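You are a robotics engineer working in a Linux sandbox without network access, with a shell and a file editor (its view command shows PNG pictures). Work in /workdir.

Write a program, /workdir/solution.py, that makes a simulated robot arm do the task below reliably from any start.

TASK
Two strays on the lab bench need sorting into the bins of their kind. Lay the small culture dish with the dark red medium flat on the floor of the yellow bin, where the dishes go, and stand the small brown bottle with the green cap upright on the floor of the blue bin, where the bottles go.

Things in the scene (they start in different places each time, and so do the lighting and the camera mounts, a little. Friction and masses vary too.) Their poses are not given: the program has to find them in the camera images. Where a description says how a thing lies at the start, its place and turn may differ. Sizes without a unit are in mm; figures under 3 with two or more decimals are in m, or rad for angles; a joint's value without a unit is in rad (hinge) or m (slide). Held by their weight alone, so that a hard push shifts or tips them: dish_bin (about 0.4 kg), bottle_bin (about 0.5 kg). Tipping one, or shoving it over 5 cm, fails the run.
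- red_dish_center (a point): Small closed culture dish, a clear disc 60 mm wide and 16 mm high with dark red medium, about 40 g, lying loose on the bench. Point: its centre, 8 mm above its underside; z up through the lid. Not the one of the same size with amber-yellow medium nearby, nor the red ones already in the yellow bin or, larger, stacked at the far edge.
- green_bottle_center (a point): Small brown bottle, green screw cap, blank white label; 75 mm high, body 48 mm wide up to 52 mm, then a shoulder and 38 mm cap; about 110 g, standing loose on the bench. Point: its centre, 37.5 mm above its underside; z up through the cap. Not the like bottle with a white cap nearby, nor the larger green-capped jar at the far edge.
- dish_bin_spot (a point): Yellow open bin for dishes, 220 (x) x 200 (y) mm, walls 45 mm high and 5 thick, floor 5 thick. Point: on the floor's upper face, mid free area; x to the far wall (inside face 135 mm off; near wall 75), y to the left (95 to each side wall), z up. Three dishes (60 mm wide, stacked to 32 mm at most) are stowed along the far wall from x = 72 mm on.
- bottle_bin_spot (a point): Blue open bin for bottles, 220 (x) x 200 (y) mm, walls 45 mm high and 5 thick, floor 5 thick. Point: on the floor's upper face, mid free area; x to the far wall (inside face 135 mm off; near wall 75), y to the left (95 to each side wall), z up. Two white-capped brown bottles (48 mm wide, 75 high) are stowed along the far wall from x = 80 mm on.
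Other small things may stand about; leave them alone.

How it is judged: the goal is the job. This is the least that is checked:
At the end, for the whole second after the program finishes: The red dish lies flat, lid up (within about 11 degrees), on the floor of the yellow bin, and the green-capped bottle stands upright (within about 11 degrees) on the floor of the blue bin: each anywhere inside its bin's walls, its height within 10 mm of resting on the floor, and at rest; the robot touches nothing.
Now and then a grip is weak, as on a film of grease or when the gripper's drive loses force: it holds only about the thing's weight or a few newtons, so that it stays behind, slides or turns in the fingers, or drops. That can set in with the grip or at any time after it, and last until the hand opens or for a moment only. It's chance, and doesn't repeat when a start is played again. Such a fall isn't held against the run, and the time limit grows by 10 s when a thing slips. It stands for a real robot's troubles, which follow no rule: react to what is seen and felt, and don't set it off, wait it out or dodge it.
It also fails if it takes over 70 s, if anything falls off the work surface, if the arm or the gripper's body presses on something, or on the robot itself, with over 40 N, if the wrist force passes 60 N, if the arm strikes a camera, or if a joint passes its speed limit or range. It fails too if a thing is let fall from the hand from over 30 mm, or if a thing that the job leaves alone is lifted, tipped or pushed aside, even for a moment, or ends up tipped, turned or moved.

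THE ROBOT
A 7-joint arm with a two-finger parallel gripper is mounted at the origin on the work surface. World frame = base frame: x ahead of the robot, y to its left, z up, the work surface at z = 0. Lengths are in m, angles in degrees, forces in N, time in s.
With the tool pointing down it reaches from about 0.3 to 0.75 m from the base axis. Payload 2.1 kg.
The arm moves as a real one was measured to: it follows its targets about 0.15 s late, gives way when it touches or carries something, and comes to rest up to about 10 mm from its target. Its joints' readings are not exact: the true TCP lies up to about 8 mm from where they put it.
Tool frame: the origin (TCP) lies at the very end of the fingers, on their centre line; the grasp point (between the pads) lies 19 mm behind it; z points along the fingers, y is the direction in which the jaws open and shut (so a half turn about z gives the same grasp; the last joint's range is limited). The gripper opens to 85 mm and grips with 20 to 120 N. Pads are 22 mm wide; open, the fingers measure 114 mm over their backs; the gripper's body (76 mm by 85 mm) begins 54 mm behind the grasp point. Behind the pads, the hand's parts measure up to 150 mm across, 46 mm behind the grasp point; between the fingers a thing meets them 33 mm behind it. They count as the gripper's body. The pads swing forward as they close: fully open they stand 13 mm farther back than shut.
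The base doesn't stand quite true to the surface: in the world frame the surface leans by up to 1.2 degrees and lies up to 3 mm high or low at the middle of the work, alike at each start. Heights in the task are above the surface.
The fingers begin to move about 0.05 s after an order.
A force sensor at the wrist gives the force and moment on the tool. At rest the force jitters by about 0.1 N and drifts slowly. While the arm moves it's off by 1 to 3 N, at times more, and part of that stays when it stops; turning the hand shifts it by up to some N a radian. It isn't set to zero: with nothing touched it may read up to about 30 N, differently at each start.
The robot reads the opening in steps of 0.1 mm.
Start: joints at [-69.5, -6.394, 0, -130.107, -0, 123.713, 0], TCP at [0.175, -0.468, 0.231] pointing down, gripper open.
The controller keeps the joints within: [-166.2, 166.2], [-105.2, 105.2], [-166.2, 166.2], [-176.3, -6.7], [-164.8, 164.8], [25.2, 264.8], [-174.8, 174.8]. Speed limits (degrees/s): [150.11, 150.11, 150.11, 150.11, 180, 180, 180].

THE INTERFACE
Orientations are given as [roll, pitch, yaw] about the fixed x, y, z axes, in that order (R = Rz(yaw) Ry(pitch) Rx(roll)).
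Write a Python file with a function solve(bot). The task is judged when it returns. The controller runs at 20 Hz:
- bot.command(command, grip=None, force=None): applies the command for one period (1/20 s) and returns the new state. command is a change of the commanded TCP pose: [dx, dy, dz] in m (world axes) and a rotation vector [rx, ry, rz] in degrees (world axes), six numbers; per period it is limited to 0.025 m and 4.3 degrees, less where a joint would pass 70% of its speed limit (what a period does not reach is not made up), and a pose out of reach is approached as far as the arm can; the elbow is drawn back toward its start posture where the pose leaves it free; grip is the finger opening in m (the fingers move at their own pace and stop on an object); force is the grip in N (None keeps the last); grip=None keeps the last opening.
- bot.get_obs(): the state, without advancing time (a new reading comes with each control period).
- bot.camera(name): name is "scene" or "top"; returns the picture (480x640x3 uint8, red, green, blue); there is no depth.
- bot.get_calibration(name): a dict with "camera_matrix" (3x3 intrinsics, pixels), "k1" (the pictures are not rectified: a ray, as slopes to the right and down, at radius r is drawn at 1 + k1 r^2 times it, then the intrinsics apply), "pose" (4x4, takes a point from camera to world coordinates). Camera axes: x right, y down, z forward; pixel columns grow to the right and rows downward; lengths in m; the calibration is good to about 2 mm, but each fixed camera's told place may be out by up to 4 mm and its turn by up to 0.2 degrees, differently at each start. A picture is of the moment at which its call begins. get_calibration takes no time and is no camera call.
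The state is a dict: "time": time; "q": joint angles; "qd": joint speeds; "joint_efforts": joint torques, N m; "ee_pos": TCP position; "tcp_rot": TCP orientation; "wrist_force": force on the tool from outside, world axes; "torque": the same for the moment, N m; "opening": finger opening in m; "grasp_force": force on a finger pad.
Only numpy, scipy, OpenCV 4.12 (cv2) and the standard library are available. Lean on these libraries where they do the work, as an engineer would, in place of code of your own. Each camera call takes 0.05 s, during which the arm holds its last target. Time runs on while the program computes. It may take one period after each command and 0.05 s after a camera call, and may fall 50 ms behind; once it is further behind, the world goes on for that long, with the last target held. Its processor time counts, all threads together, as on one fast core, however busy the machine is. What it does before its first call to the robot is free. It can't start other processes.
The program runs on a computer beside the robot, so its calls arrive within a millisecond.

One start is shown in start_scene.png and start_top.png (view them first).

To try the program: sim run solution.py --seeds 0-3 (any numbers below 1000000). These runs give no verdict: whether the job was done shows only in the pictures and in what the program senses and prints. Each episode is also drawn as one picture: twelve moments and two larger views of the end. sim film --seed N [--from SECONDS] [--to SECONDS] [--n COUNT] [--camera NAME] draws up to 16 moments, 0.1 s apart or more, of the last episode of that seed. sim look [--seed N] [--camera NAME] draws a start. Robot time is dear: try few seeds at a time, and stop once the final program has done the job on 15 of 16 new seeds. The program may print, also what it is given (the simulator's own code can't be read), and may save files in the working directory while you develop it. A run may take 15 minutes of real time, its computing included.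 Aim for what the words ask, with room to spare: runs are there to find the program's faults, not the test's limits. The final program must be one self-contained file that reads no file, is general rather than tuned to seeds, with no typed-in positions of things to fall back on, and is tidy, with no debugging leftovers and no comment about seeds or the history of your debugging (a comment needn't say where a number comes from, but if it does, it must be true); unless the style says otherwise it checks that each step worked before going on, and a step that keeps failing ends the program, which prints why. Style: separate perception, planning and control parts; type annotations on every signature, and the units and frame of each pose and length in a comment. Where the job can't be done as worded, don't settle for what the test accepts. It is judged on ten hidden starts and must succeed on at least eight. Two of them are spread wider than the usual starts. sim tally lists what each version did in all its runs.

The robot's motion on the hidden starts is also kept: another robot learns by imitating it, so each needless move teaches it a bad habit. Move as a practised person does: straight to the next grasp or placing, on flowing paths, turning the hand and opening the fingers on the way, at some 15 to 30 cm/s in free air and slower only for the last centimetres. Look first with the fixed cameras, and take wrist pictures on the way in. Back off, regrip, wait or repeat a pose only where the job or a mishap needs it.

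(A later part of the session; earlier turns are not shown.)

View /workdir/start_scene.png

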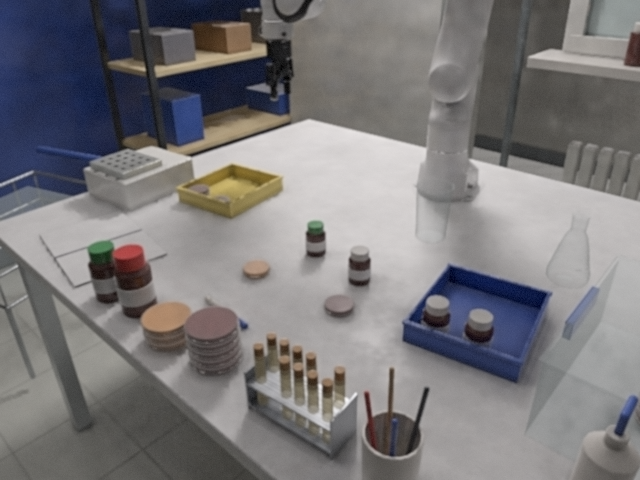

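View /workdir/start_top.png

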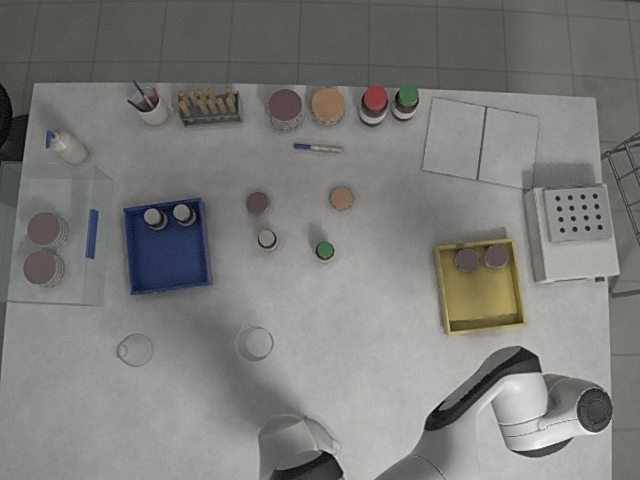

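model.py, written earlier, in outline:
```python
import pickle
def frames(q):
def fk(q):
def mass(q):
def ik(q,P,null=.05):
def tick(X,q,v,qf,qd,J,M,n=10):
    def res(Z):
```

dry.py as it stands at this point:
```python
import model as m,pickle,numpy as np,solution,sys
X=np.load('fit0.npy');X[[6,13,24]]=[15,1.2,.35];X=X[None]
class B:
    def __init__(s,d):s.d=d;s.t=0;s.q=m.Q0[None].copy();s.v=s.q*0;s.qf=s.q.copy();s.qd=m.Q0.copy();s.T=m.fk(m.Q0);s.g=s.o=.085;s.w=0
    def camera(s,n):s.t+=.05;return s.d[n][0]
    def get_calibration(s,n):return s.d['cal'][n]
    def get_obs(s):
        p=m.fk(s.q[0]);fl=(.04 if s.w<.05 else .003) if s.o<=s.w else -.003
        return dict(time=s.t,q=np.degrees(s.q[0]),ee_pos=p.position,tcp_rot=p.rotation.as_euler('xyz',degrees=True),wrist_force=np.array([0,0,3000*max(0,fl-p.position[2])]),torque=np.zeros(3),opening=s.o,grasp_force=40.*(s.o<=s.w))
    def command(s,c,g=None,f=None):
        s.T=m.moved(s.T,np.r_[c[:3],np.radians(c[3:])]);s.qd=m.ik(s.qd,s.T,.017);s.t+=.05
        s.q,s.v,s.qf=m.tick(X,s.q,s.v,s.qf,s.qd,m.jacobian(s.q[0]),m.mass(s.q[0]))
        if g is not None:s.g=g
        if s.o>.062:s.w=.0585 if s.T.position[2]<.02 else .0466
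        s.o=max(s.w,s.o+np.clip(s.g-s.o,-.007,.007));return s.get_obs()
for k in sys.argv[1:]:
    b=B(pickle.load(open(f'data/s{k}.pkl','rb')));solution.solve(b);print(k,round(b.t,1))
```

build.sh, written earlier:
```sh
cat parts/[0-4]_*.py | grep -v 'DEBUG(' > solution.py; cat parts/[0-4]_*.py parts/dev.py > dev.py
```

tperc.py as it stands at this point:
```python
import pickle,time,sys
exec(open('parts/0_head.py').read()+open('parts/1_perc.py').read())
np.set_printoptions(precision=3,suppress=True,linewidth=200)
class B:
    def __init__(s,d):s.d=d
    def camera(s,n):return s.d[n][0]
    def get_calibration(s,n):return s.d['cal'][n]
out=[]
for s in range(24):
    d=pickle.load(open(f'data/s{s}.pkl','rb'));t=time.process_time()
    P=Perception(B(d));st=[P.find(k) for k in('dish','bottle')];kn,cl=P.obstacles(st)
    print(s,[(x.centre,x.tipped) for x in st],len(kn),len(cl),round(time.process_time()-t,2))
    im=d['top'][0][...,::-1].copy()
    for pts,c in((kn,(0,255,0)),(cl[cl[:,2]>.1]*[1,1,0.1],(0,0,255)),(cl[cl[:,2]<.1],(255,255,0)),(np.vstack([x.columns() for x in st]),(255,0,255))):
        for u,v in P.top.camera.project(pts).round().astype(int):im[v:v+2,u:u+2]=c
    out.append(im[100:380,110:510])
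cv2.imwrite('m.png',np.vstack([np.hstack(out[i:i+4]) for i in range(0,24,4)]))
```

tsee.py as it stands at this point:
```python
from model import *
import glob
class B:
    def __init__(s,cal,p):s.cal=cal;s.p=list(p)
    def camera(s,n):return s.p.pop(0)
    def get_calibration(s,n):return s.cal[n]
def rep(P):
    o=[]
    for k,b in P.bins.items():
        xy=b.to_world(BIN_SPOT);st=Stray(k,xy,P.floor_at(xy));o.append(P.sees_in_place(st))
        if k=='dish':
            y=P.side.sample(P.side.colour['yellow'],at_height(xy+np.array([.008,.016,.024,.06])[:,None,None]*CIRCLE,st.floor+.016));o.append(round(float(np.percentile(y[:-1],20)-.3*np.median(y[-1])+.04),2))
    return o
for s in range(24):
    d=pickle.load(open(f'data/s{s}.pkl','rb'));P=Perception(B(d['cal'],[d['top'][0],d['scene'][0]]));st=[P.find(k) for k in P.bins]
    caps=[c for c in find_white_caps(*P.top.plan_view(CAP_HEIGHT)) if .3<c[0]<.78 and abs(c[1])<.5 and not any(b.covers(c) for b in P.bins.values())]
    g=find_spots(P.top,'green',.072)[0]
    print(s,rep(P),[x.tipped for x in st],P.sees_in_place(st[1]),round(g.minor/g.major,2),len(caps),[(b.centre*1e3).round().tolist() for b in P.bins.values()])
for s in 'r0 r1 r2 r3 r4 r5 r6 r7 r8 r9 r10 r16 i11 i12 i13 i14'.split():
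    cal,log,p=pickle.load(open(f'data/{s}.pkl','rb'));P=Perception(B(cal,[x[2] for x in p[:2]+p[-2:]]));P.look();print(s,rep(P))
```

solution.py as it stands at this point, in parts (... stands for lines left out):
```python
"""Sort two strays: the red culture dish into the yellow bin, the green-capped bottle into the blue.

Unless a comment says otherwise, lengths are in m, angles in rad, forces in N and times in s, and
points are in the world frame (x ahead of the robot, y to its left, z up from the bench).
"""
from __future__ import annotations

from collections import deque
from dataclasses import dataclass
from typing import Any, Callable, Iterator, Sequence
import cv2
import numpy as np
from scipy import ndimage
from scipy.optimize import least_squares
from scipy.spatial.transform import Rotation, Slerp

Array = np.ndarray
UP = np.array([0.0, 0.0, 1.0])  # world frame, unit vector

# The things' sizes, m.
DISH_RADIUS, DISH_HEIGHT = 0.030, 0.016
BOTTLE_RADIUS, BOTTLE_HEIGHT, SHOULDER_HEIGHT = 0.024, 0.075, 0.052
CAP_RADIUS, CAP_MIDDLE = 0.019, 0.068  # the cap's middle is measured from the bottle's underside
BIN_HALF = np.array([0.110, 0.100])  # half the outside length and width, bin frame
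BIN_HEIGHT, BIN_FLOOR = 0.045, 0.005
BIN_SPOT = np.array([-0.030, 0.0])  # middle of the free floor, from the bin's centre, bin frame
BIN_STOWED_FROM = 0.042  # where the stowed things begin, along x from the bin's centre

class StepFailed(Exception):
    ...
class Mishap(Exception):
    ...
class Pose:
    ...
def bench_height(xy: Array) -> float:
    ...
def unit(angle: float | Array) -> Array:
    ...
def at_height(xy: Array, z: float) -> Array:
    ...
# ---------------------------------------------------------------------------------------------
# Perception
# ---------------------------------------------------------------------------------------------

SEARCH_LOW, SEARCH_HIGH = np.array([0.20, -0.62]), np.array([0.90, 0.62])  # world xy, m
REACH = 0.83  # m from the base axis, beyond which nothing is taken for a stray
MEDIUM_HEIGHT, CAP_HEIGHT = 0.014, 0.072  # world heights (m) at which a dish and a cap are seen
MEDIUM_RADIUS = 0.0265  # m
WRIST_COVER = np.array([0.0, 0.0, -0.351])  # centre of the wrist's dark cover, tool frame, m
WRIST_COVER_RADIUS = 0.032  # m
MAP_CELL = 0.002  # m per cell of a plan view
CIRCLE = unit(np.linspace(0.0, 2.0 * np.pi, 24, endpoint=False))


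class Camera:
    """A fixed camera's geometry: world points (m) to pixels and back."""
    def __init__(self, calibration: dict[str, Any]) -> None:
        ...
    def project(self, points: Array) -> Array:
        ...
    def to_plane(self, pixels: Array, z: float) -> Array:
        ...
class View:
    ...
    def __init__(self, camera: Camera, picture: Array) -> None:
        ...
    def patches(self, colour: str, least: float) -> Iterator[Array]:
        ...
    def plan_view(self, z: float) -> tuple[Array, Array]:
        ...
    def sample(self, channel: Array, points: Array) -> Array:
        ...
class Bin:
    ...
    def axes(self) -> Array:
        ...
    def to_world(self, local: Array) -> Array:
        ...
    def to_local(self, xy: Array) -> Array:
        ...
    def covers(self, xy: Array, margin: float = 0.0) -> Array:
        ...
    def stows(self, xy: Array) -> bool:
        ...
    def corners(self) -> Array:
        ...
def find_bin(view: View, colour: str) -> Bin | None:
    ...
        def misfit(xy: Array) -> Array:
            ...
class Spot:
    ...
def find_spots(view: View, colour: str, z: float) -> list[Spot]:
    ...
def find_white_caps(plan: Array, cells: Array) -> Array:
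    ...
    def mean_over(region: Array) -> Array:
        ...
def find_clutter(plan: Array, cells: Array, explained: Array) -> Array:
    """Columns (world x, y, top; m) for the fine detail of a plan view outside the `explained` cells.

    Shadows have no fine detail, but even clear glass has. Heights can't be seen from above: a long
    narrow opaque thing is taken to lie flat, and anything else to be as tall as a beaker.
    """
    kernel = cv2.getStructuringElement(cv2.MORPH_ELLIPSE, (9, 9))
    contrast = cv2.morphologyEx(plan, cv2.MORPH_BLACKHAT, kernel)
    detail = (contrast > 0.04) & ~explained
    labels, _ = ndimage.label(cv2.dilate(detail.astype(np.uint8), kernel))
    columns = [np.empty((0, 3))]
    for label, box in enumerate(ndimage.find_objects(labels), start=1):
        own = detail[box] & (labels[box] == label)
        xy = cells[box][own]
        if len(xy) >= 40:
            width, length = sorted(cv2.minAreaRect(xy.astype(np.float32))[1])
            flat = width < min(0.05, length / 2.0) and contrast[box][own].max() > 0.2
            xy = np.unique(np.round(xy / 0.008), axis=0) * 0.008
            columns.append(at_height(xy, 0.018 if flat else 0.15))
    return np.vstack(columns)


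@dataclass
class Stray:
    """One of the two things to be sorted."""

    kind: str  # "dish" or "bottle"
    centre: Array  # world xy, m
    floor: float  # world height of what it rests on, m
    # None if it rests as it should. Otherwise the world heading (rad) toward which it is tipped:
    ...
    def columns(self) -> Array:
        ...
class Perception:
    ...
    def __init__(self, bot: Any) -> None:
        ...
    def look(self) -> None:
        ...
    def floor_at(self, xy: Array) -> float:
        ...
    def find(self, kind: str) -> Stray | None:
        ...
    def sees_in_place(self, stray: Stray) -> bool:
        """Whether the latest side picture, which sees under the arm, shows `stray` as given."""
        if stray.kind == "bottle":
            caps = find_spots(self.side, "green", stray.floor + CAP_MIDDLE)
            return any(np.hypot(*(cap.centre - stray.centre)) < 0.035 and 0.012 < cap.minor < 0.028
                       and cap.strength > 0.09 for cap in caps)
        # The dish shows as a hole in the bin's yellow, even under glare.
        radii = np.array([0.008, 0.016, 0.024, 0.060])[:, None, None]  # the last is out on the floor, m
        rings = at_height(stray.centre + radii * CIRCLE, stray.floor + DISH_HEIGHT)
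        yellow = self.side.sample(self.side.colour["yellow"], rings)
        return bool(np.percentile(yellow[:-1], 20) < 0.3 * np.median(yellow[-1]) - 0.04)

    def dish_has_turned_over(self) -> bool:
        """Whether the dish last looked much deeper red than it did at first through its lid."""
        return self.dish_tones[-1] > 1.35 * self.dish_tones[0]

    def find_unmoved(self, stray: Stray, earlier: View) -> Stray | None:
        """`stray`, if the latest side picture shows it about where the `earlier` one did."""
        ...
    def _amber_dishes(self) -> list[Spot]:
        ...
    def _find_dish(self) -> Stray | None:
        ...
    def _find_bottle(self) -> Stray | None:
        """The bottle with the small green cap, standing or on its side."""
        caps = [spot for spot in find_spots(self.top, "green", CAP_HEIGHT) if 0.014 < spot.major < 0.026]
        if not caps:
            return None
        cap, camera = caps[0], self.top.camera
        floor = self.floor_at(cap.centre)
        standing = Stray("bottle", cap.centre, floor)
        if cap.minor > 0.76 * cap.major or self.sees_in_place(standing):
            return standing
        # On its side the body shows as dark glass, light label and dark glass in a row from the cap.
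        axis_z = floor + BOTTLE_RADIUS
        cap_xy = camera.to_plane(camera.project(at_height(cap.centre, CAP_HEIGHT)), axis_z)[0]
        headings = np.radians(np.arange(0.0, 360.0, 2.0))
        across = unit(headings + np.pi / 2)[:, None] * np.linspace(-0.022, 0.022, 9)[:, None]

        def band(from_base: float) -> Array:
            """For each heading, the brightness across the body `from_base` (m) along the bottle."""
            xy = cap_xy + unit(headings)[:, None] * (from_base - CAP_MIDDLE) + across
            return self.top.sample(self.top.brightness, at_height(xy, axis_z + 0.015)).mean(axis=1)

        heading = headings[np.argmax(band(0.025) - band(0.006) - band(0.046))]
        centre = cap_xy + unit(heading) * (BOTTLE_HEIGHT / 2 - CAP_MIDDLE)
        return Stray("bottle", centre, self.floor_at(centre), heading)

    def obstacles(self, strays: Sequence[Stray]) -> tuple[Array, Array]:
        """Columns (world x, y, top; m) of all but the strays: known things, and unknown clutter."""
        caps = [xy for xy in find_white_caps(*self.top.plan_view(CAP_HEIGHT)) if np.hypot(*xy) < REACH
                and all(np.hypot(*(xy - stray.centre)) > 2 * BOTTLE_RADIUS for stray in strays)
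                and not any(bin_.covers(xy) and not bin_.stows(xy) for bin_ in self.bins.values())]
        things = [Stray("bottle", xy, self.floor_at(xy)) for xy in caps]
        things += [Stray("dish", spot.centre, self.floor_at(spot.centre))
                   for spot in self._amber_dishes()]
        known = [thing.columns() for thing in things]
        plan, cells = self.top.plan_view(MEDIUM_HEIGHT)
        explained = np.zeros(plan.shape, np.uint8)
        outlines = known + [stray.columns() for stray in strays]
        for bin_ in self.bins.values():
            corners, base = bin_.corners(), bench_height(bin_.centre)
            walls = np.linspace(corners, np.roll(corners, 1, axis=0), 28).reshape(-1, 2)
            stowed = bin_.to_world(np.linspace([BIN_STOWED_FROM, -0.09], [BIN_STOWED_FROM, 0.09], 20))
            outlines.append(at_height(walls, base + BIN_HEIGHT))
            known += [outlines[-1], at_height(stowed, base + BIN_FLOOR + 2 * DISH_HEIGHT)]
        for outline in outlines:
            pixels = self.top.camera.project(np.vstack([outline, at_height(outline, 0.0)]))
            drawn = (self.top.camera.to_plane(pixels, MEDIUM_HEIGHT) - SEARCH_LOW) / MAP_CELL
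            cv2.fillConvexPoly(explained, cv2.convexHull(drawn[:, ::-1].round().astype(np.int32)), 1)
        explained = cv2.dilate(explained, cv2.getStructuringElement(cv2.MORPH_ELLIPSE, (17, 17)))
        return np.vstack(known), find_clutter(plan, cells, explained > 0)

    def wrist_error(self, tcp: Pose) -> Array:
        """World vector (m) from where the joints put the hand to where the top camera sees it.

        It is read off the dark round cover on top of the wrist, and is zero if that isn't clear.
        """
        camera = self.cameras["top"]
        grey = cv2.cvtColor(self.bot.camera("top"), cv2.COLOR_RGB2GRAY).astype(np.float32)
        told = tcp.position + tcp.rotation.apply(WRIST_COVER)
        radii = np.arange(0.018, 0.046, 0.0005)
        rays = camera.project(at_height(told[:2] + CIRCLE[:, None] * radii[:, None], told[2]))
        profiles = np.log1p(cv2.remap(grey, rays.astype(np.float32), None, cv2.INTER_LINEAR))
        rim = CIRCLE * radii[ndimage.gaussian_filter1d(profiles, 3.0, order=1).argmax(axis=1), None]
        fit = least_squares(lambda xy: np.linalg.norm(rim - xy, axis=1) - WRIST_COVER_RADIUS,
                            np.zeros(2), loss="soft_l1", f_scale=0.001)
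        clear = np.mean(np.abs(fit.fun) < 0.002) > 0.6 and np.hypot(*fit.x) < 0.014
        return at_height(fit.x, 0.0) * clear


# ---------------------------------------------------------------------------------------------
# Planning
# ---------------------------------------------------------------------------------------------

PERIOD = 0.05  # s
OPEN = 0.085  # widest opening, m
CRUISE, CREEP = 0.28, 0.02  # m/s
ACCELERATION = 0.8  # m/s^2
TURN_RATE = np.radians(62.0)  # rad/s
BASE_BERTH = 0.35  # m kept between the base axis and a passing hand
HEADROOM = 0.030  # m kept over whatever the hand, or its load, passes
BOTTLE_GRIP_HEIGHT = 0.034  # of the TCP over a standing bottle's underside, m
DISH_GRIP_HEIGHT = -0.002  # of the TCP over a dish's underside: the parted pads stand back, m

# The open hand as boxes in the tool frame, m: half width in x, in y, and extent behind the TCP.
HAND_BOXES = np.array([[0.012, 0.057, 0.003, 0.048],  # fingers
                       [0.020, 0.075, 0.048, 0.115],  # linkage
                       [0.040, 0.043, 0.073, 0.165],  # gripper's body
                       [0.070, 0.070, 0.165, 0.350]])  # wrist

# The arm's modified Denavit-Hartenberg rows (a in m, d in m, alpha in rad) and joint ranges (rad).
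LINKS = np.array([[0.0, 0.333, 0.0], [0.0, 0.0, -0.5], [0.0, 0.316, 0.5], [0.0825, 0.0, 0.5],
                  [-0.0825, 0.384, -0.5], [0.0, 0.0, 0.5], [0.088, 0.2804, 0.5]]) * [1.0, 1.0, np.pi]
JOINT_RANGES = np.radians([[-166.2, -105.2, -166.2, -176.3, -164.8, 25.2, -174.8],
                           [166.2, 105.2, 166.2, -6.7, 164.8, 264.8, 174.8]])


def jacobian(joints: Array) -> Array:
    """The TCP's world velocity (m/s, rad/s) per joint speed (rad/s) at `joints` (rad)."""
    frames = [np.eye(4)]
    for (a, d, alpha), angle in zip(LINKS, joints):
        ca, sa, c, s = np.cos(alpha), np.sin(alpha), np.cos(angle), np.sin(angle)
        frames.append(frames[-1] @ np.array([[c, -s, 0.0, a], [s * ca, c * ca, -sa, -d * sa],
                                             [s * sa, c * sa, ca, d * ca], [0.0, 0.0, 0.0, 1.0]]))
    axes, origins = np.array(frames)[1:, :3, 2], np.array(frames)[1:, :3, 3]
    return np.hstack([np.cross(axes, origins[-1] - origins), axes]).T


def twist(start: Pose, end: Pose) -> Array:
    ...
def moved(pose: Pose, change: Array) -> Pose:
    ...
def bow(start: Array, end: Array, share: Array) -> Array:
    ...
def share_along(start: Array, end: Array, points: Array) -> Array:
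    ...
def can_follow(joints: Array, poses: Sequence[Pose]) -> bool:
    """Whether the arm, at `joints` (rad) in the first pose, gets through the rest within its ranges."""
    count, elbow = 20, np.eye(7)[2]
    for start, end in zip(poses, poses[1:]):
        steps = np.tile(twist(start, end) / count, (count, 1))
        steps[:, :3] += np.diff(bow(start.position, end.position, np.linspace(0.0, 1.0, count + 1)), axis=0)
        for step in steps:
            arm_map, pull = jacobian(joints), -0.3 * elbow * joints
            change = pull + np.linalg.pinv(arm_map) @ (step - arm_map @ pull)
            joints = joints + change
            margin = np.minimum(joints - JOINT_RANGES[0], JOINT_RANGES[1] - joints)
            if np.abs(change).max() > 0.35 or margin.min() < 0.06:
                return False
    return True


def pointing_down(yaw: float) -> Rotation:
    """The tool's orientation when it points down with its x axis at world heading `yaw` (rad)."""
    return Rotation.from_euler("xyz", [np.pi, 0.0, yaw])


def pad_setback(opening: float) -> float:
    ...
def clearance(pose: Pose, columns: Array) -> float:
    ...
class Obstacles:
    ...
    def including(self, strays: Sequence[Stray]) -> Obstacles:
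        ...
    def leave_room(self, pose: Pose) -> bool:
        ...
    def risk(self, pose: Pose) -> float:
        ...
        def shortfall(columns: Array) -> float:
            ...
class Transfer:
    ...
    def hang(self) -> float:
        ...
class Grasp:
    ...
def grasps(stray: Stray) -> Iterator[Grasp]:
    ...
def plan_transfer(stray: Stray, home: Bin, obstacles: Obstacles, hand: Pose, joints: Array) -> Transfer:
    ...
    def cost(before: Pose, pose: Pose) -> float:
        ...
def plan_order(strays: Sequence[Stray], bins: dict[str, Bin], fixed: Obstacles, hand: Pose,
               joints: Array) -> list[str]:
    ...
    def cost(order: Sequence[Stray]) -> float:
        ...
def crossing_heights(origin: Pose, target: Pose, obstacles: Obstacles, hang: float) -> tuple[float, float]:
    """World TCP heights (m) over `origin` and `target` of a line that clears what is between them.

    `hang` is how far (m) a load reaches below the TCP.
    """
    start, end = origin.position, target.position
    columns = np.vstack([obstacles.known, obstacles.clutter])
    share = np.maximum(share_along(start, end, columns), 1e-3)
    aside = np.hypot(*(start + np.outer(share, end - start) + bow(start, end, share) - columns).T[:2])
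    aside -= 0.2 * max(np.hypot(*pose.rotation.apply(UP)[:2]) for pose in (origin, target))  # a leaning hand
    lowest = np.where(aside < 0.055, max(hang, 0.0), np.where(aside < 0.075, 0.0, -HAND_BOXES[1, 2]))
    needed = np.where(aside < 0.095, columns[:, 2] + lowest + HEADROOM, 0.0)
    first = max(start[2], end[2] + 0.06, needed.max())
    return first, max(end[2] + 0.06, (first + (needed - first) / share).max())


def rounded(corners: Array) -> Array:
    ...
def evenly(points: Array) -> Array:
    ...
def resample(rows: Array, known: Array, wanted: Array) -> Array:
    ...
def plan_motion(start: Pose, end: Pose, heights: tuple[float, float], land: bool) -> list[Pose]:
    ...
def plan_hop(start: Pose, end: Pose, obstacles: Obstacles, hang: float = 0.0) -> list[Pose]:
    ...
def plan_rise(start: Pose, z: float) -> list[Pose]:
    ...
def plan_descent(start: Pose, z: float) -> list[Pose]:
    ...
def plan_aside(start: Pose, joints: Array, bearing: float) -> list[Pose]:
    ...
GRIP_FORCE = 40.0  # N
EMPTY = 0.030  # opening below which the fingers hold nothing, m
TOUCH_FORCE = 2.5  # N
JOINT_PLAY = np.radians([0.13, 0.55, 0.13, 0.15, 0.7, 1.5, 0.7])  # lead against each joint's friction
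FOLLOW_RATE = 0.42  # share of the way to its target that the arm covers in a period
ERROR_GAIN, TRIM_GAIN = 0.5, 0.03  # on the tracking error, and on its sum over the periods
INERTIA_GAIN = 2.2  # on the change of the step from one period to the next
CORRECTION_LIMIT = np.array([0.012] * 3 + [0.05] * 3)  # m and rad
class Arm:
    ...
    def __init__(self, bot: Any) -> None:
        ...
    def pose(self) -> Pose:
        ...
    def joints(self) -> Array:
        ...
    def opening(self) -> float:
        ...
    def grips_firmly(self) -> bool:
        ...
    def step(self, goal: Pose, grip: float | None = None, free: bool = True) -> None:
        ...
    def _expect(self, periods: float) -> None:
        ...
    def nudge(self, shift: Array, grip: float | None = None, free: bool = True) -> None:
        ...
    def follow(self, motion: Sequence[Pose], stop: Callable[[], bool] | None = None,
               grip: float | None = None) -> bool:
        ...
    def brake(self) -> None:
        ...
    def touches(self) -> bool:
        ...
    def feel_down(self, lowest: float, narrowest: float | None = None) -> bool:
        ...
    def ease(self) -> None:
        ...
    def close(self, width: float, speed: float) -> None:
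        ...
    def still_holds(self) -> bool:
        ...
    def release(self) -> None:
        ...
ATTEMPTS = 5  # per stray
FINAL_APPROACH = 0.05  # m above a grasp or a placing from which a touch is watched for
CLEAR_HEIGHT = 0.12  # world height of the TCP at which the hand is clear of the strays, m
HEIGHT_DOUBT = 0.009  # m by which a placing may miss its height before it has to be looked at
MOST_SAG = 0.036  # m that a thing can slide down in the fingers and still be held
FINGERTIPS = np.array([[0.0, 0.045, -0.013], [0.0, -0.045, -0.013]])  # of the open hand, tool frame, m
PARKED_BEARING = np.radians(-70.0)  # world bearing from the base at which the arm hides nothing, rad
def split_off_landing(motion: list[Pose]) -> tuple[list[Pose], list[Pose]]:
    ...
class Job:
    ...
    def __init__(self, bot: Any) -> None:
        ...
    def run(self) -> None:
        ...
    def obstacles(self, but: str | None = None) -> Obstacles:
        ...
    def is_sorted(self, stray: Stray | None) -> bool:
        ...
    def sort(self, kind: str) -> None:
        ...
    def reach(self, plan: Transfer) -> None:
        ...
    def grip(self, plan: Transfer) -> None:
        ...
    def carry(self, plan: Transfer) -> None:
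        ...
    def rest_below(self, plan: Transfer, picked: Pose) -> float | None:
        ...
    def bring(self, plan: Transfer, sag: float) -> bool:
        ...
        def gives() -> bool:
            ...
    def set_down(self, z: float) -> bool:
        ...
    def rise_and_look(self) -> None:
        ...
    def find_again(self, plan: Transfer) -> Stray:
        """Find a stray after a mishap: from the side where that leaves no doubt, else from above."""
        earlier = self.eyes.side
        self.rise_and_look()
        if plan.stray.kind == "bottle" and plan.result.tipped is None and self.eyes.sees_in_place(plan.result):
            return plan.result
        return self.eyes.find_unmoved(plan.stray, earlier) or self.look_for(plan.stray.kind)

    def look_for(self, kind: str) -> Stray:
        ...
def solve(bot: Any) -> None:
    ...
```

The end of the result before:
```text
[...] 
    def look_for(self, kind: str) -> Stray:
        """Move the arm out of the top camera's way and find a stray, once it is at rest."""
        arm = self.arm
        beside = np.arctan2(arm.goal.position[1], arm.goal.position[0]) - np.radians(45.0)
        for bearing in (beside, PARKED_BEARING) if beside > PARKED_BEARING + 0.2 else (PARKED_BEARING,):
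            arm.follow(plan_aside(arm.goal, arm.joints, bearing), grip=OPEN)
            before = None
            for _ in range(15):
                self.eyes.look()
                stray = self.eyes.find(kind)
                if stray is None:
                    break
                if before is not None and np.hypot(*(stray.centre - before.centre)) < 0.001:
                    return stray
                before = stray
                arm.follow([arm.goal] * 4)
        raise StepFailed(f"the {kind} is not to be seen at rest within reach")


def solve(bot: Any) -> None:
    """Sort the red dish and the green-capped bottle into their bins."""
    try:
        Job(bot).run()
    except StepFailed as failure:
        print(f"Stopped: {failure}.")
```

```bash
cd /workdir; python3 - <<'E'
def sub(s,a,b):
    assert a in s,a
    return s.replace(a,b)
s=open('parts/0_head.py').read()
s=sub(s,", Slerp","");s=sub(s,", SHOULDER_HEIGHT = 0.024, 0.075, 0.052"," = 0.024, 0.075")
s=sub(s,"Unless a comment","""The top camera finds the things, and the wrist on its way down to each grasp. Heights are found by
touch, the grip is watched during each carry, and the side camera confirms the result.

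Unless a comment""")
open('parts/0_head.py','w').write(s)
s=open('parts/1_perc.py').read()
s=sub(s,"and cap.strength > 0.09 for cap in caps)","and cap.strength > 0.09 and self._label_contrast(cap.centre, stray.floor) > 0.15\n                       for cap in caps)")
s=sub(s,'''    def dish_has_turned''','''    def _label_contrast(self, xy: Array, floor: float) -> float:
        """How much lighter than its glass the label is, of a bottle standing at world `xy`, `floor` (m)."""
        toward = self.side.camera.origin[:2] - xy
        front = at_height(xy + BOTTLE_RADIUS * toward / np.hypot(*toward), floor)
        below, label, above = self.side.sample(self.side.brightness, front + np.outer(BANDS, UP)[None])[0]
        return float(label - (below + above) / 2.0)

    def dish_has_turned''')
s=sub(s,"MEDIUM_RADIUS = 0.0265  # m\n","MEDIUM_RADIUS = 0.0265  # m\nBANDS = (0.006, 0.025, 0.046)  # dark glass, light label, dark glass: m from a bottle's underside\n")
s=sub(s,"        heading = headings[np.argmax(band(0.025) - band(0.006) - band(0.046))]","        below, label, above = map(band, BANDS)\n        heading = headings[np.argmax(label - below - above)]")
s=sub(s,'"""One of the two things to be sorted."""','"""A small dish or bottle; chiefly, one of the two to be sorted."""')
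s=sub(s,"self.floor_at(spot.centre))\n                   for spot in","self.floor_at(spot.centre)) for spot in")
open('parts/1_perc.py','w').write(s)
s=open('parts/2_plan.py').read()
s=sub(s,"    lowest = np.where(aside < 0.055","    # Close to the line the load passes lowest, farther out the fingers, and then their linkage.\n    lowest = np.where(aside < 0.062");s=sub(s,"aside < 0.075","aside < 0.08");s=sub(s,"aside < 0.095","aside < 0.10")
open('parts/2_plan.py','w').write(s)
s=open('parts/4_job.py').read()
s=sub(s,'''        if plan.stray.kind == "bottle" and plan.result.tipped is None and self.eyes.sees_in_place(plan.result):''','''        standing_bottle = plan.result.kind == "bottle" and plan.result.tipped is None
        if standing_bottle and self.eyes.sees_in_place(plan.result):''')
open('parts/4_job.py','w').write(s)
s=open('tsee.py').read()
s=s.replace("    return o\n","    o+=[round(P._label_contrast(c.centre,.01),2) for c in find_spots(P.side,'green',.078)[:1]]\n    return o\n",1).replace("P.look();print(s,rep(P))","P.find('dish');P.look();P.find('dish');print(s,rep(P),P.dish_has_turned_over())")
open('tsee.py','w').write(s)
E
sh build.sh; python3 -m pyflakes solution.py; awk 'length>110' solution.py; python3 tsee.py | cut -c1-52 | paste - - -
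cat > stress.py <<'E'
from model import *
rng=np.random.default_rng(0);bad=0;cl=[];T=[]
for n in range(150):
    sg=rng.choice([-1,1]);bins={k:Bin(np.array([rng.uniform(.34,.7),s*rng.uniform(.18,.46)]),rng.uniform(-.5,.5)) for k,s in(('dish',sg),('bottle',-sg))}
    if max(np.hypot(*b.to_world(BIN_SPOT)) for b in bins.values())>.78:continue
    pts=[]
    while len(pts)<4:
        p=rng.uniform([.3,-.27],[.76,.27])
        if np.hypot(*p)<.78 and all(np.hypot(*(p-q))>.08 for q in pts) and not any(b.covers(p,.05) for b in bins.values()):pts.append(p)
    S=[Stray(k,p,.004) for k,p in zip(['dish','bottle']*2,pts)]
    kn=[x.columns() for x in S[2:]]+[at_height(np.linspace(b.corners(),np.roll(b.corners(),1,0),28).reshape(-1,2),.05) for b in bins.values()]+[Stray('bottle',bins['bottle'].to_world(np.array([.075,y])),.01).columns() for y in(.02,-.055)]
    F=Obstacles(np.vstack(kn),np.empty((0,3)));st={x.kind:x for x in S[:2]};g=fk(Q0);q=Q0;t=0
    try:
        for k in plan_order(S[:2],bins,F,g,q):
            O=F.including([x for j,x in st.items() if j!=k]);p=plan_transfer(st[k],bins[k],O,g,q)
            for e,h,o in((p.grasp,0,F.including(list(st.values()))),(p.place,p.hang,O)):
                m=plan_hop(g,e,o,h);g=e;t+=len(m)*.05
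                for x in m[::2]+m[-1:]:
                    q=ik(q,x,.03);assert np.all(q>JOINT_RANGES[0]+.04) and np.all(q<JOINT_RANGES[1]-.04),np.degrees(q)
                cl.append(min(clearance(x,O.known) for x in m[len(m)//4::3]))
            st[k]=p.result
        T.append(t)
    except (StepFailed,AssertionError) as e:print(n,e,pts[:2],bins)
print(len(T),np.percentile(cl,[0,2,10,50]),max(T))
E
python3 stress.py
```

```text
0 [False, 0.06, False, 0.58] [None, None] True 0.98 	1 [False, 0.4, False, 0.54] [None, None] True 0.88 1	2 [False, 0.32, False, 0.55] [None, None] True 0.94 
3 [False, 0.36, False, 0.64] [None, None] True 0.96 	4 [False, 0.23, False, 0.64] [None, None] True 0.91 	5 [False, 0.42, False, 0.6] [None, None] True 0.92 2
6 [False, 0.33, False, 0.32] [None, None] True 0.91 	7 [False, 0.32, False, 0.59] [None, None] True 0.86 	8 [False, 0.09, False, 0.45] [None, None] True 0.88 
9 [False, 0.47, False, 0.62] [None, None] True 0.93 	10 [False, 0.22, False, 0.4] [None, None] True 0.92 	11 [False, 0.29, False, 0.69] [None, None] True 0.91
12 [False, 0.35, False, 0.55] [None, None] True 0.92	13 [False, 0.43, False, 0.64] [None, None] True 0.94	14 [False, 0.34, False, 0.53] [None, None] True 0.99
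15 [False, 0.36, False, 0.53] [None, None] True 0.94	16 [False, 0.38, False, 0.51] [None, None] True 0.96	17 [False, 0.19, False, 0.47] [None, None] True 0.94
18 [False, 0.36, False, 0.46] [None, None] True 0.86	19 [False, 0.39, False, 0.27] [None, None] True 0.94	20 [False, 0.35, False, 0.58] [None, None] True 0.91
21 [False, 0.16, False, 0.75] [None, None] True 0.93	22 [False, 0.24, False, 0.19] [None, None] True 0.92	23 [False, 0.16, False, 0.44] [None, None] True 0.94
r0 [True, -0.07, True, 0.63] False	r1 [True, -0.09, True, 0.52] False	r2 [True, -0.22, True, 0.53] False
r3 [True, -0.29, True, 1.37] False	r4 [True, -0.17, True, 0.55] False	r5 [True, -0.25, True, 1.19] False
r6 [True, -0.23, True, 0.66] False	r7 [True, -0.21, True, 0.61] False	r8 [True, -0.07, True, 0.58] False
r9 [True, -0.19, True, 0.47] False	r10 [True, -0.15, True, 0.4] False	r16 [True, -0.05, True, 0.56] False
i11 [True, -0.31, True, 0.86] False	i12 [True, -0.19, True, 1.18] False	i13 [True, -0.22, True, 1.2] False
i14 [True, -0.08, True, 0.19] False		
81 [   2.36168791   14.63503203   32.18706321 -129.37839268  -12.39830249
  141.1818743   173.42231929] [array([ 0.67001903, -0.16874119]), array([0.47470841, 0.08607494])] {'dish': Bin(centre=array([ 0.62861086, -0.35818891]), yaw=0.4477998112020981), 'bottle': Bin(centre=array([0.47129634, 0.29985746]), yaw=-0.21359747478097957)}
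86 [ -26.97168168    5.65405066   24.84294385 -151.10614893   -5.87062163
  156.12862872  173.13639657] [array([ 0.42829562, -0.00802207]), array([ 0.48752383, -0.12834872])] {'dish': Bin(centre=array([0.67259839, 0.37051604]), yaw=0.10485993477674904), 'bottle': Bin(centre=array([ 0.50224526, -0.30379122]), yaw=-0.1760133856341095)}
101 the dish lies where the arm can't take it [array([0.3610416 , 0.26548074]), array([ 0.55283934, -0.21663821])] {'dish': Bin(centre=array([ 0.35408753, -0.41344467]), yaw=-0.06267464478182705), 'bottle': Bin(centre=array([0.53824095, 0.25636021]), yaw=-0.06678501795183112)}
119 the bottle lies where the arm can't take it [array([0.64945518, 0.01575292]), array([ 0.30519441, -0.04824561])] {'dish': Bin(centre=array([0.49206527, 0.28046469]), yaw=-0.113630053821838), 'bottle': Bin(centre=array([ 0.48687717, -0.29933995]), yaw=-0.17286675780781313)}
120 the dish lies where the arm can't take it [array([0.32294932, 0.07747648]), array([ 0.39224646, -0.07633373])] {'dish': Bin(centre=array([ 0.52018072, -0.31034409]), yaw=-0.06041308655174149), 'bottle': Bin(centre=array([0.47286128, 0.37227498]), yaw=-0.3783119579924733)}
124 the bottle lies where the arm can't take it [array([ 0.43924015, -0.02365644]), array([0.31928638, 0.01193585])] {'dish': Bin(centre=array([ 0.62700016, -0.19833222]), yaw=0.11748559648980117), 'bottle': Bin(centre=array([0.63321483, 0.28168442]), yaw=-0.049550016497662885)}
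140 the bottle lies where the arm can't take it [array([0.5372159 , 0.07074922]), array([0.30684503, 0.02114713])] {'dish': Bin(centre=array([ 0.65091347, -0.33362154]), yaw=0.3543594735178157), 'bottle': Bin(centre=array([0.6052566 , 0.45907974]), yaw=-0.15879427026195003)}
142 the dish lies where the arm can't take it [array([0.61909893, 0.23098259]), array([0.33245527, 0.04531493])] {'dish': Bin(centre=array([ 0.55768119, -0.22503268]), yaw=0.07206333642134855), 'bottle': Bin(centre=array([0.46380781, 0.39239429]), yaw=-0.006423340542334177)}
144 the bottle lies where the arm can't take it [array([ 0.71076144, -0.13129751]), array([ 0.30015152, -0.09988233])] {'dish': Bin(centre=array([0.38340454, 0.22450667]), yaw=-0.3574630721559964), 'bottle': Bin(centre=array([ 0.51190988, -0.27620315]), yaw=-0.3521748387247672)}
135 [0.01805612 0.02285437 0.02440045 0.03191854] 13.75
```

```bash
cd /workdir; python3 - <<'E'
s=open('parts/2_plan.py').read()
a=s.index('def jacobian');b=s.index('def twist')
s=s[:a]+'''def link_frames(joints: Array) -> Array:
    """Each link's world frame (4x4, m) at `joints` (rad); the last is the tool's."""
    frames = [np.eye(4)]
    for (a, d, alpha), angle in zip(LINKS, joints):
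        ca, sa, c, s = np.cos(alpha), np.sin(alpha), np.cos(angle), np.sin(angle)
        frames.append(frames[-1] @ np.array([[c, -s, 0.0, a], [s * ca, c * ca, -sa, -d * sa],
                                             [s * sa, c * sa, ca, d * ca], [0.0, 0.0, 0.0, 1.0]]))
    return np.array(frames[1:])


def jacobian(joints: Array) -> Array:
    """The TCP's world velocity (m/s, rad/s) per joint speed (rad/s) at `joints` (rad)."""
    frames = link_frames(joints)
    axes, origins = frames[:, :3, 2], frames[:, :3, 3]
    return np.hstack([np.cross(axes, origins[-1] - origins), axes]).T


'''+s[b:]
a=s.index('    count, elbow = 20');b=s.index('def pointing_down')
s=s[:a]+'''    shares, elbow = np.linspace(0.0, 1.0, 21)[1:], np.eye(7)[2]
    for start, end in zip(poses, poses[1:]):
        way = np.outer(shares, twist(start, end))
        way[:, :3] += bow(start.position, end.position, shares)
        for part in way:
            tool = link_frames(joints)[-1]
            step = twist(Pose(tool[:3, 3], Rotation.from_matrix(tool[:3, :3])), moved(start, part))
            arm_map, pull = jacobian(joints), -0.2 * elbow * joints  # the controller draws the elbow back
            change = pull + np.linalg.pinv(arm_map) @ (step - arm_map @ pull)
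            joints = joints + change
            margin = np.minimum(joints - JOINT_RANGES[0], JOINT_RANGES[1] - joints)
            if np.abs(change).max() > 0.4 or np.any(margin < JOINT_MARGINS):
                return False
    return True


'''+s[b:]
s=s.replace("264.8, 174.8]])\n","264.8, 174.8]])\nJOINT_MARGINS = np.radians([5.0, 5.0, 5.0, 2.0, 10.0, 5.0, 20.0])  # kept from the ends of the ranges\n")
open('parts/2_plan.py','w').write(s)
s=open('parts/1_perc.py').read()
s=s.replace("stray.floor) > 0.15","stray.floor) > 0.12");open('parts/1_perc.py','w').write(s)
E
sh build.sh; python3 stress.py; python3 -m pyflakes solution.py; python3 dry.py 3
```

```text
144 [0.01784105 0.02283568 0.02439338 0.03191183] 13.75
Both strays are in their bins.
3 35.4
```

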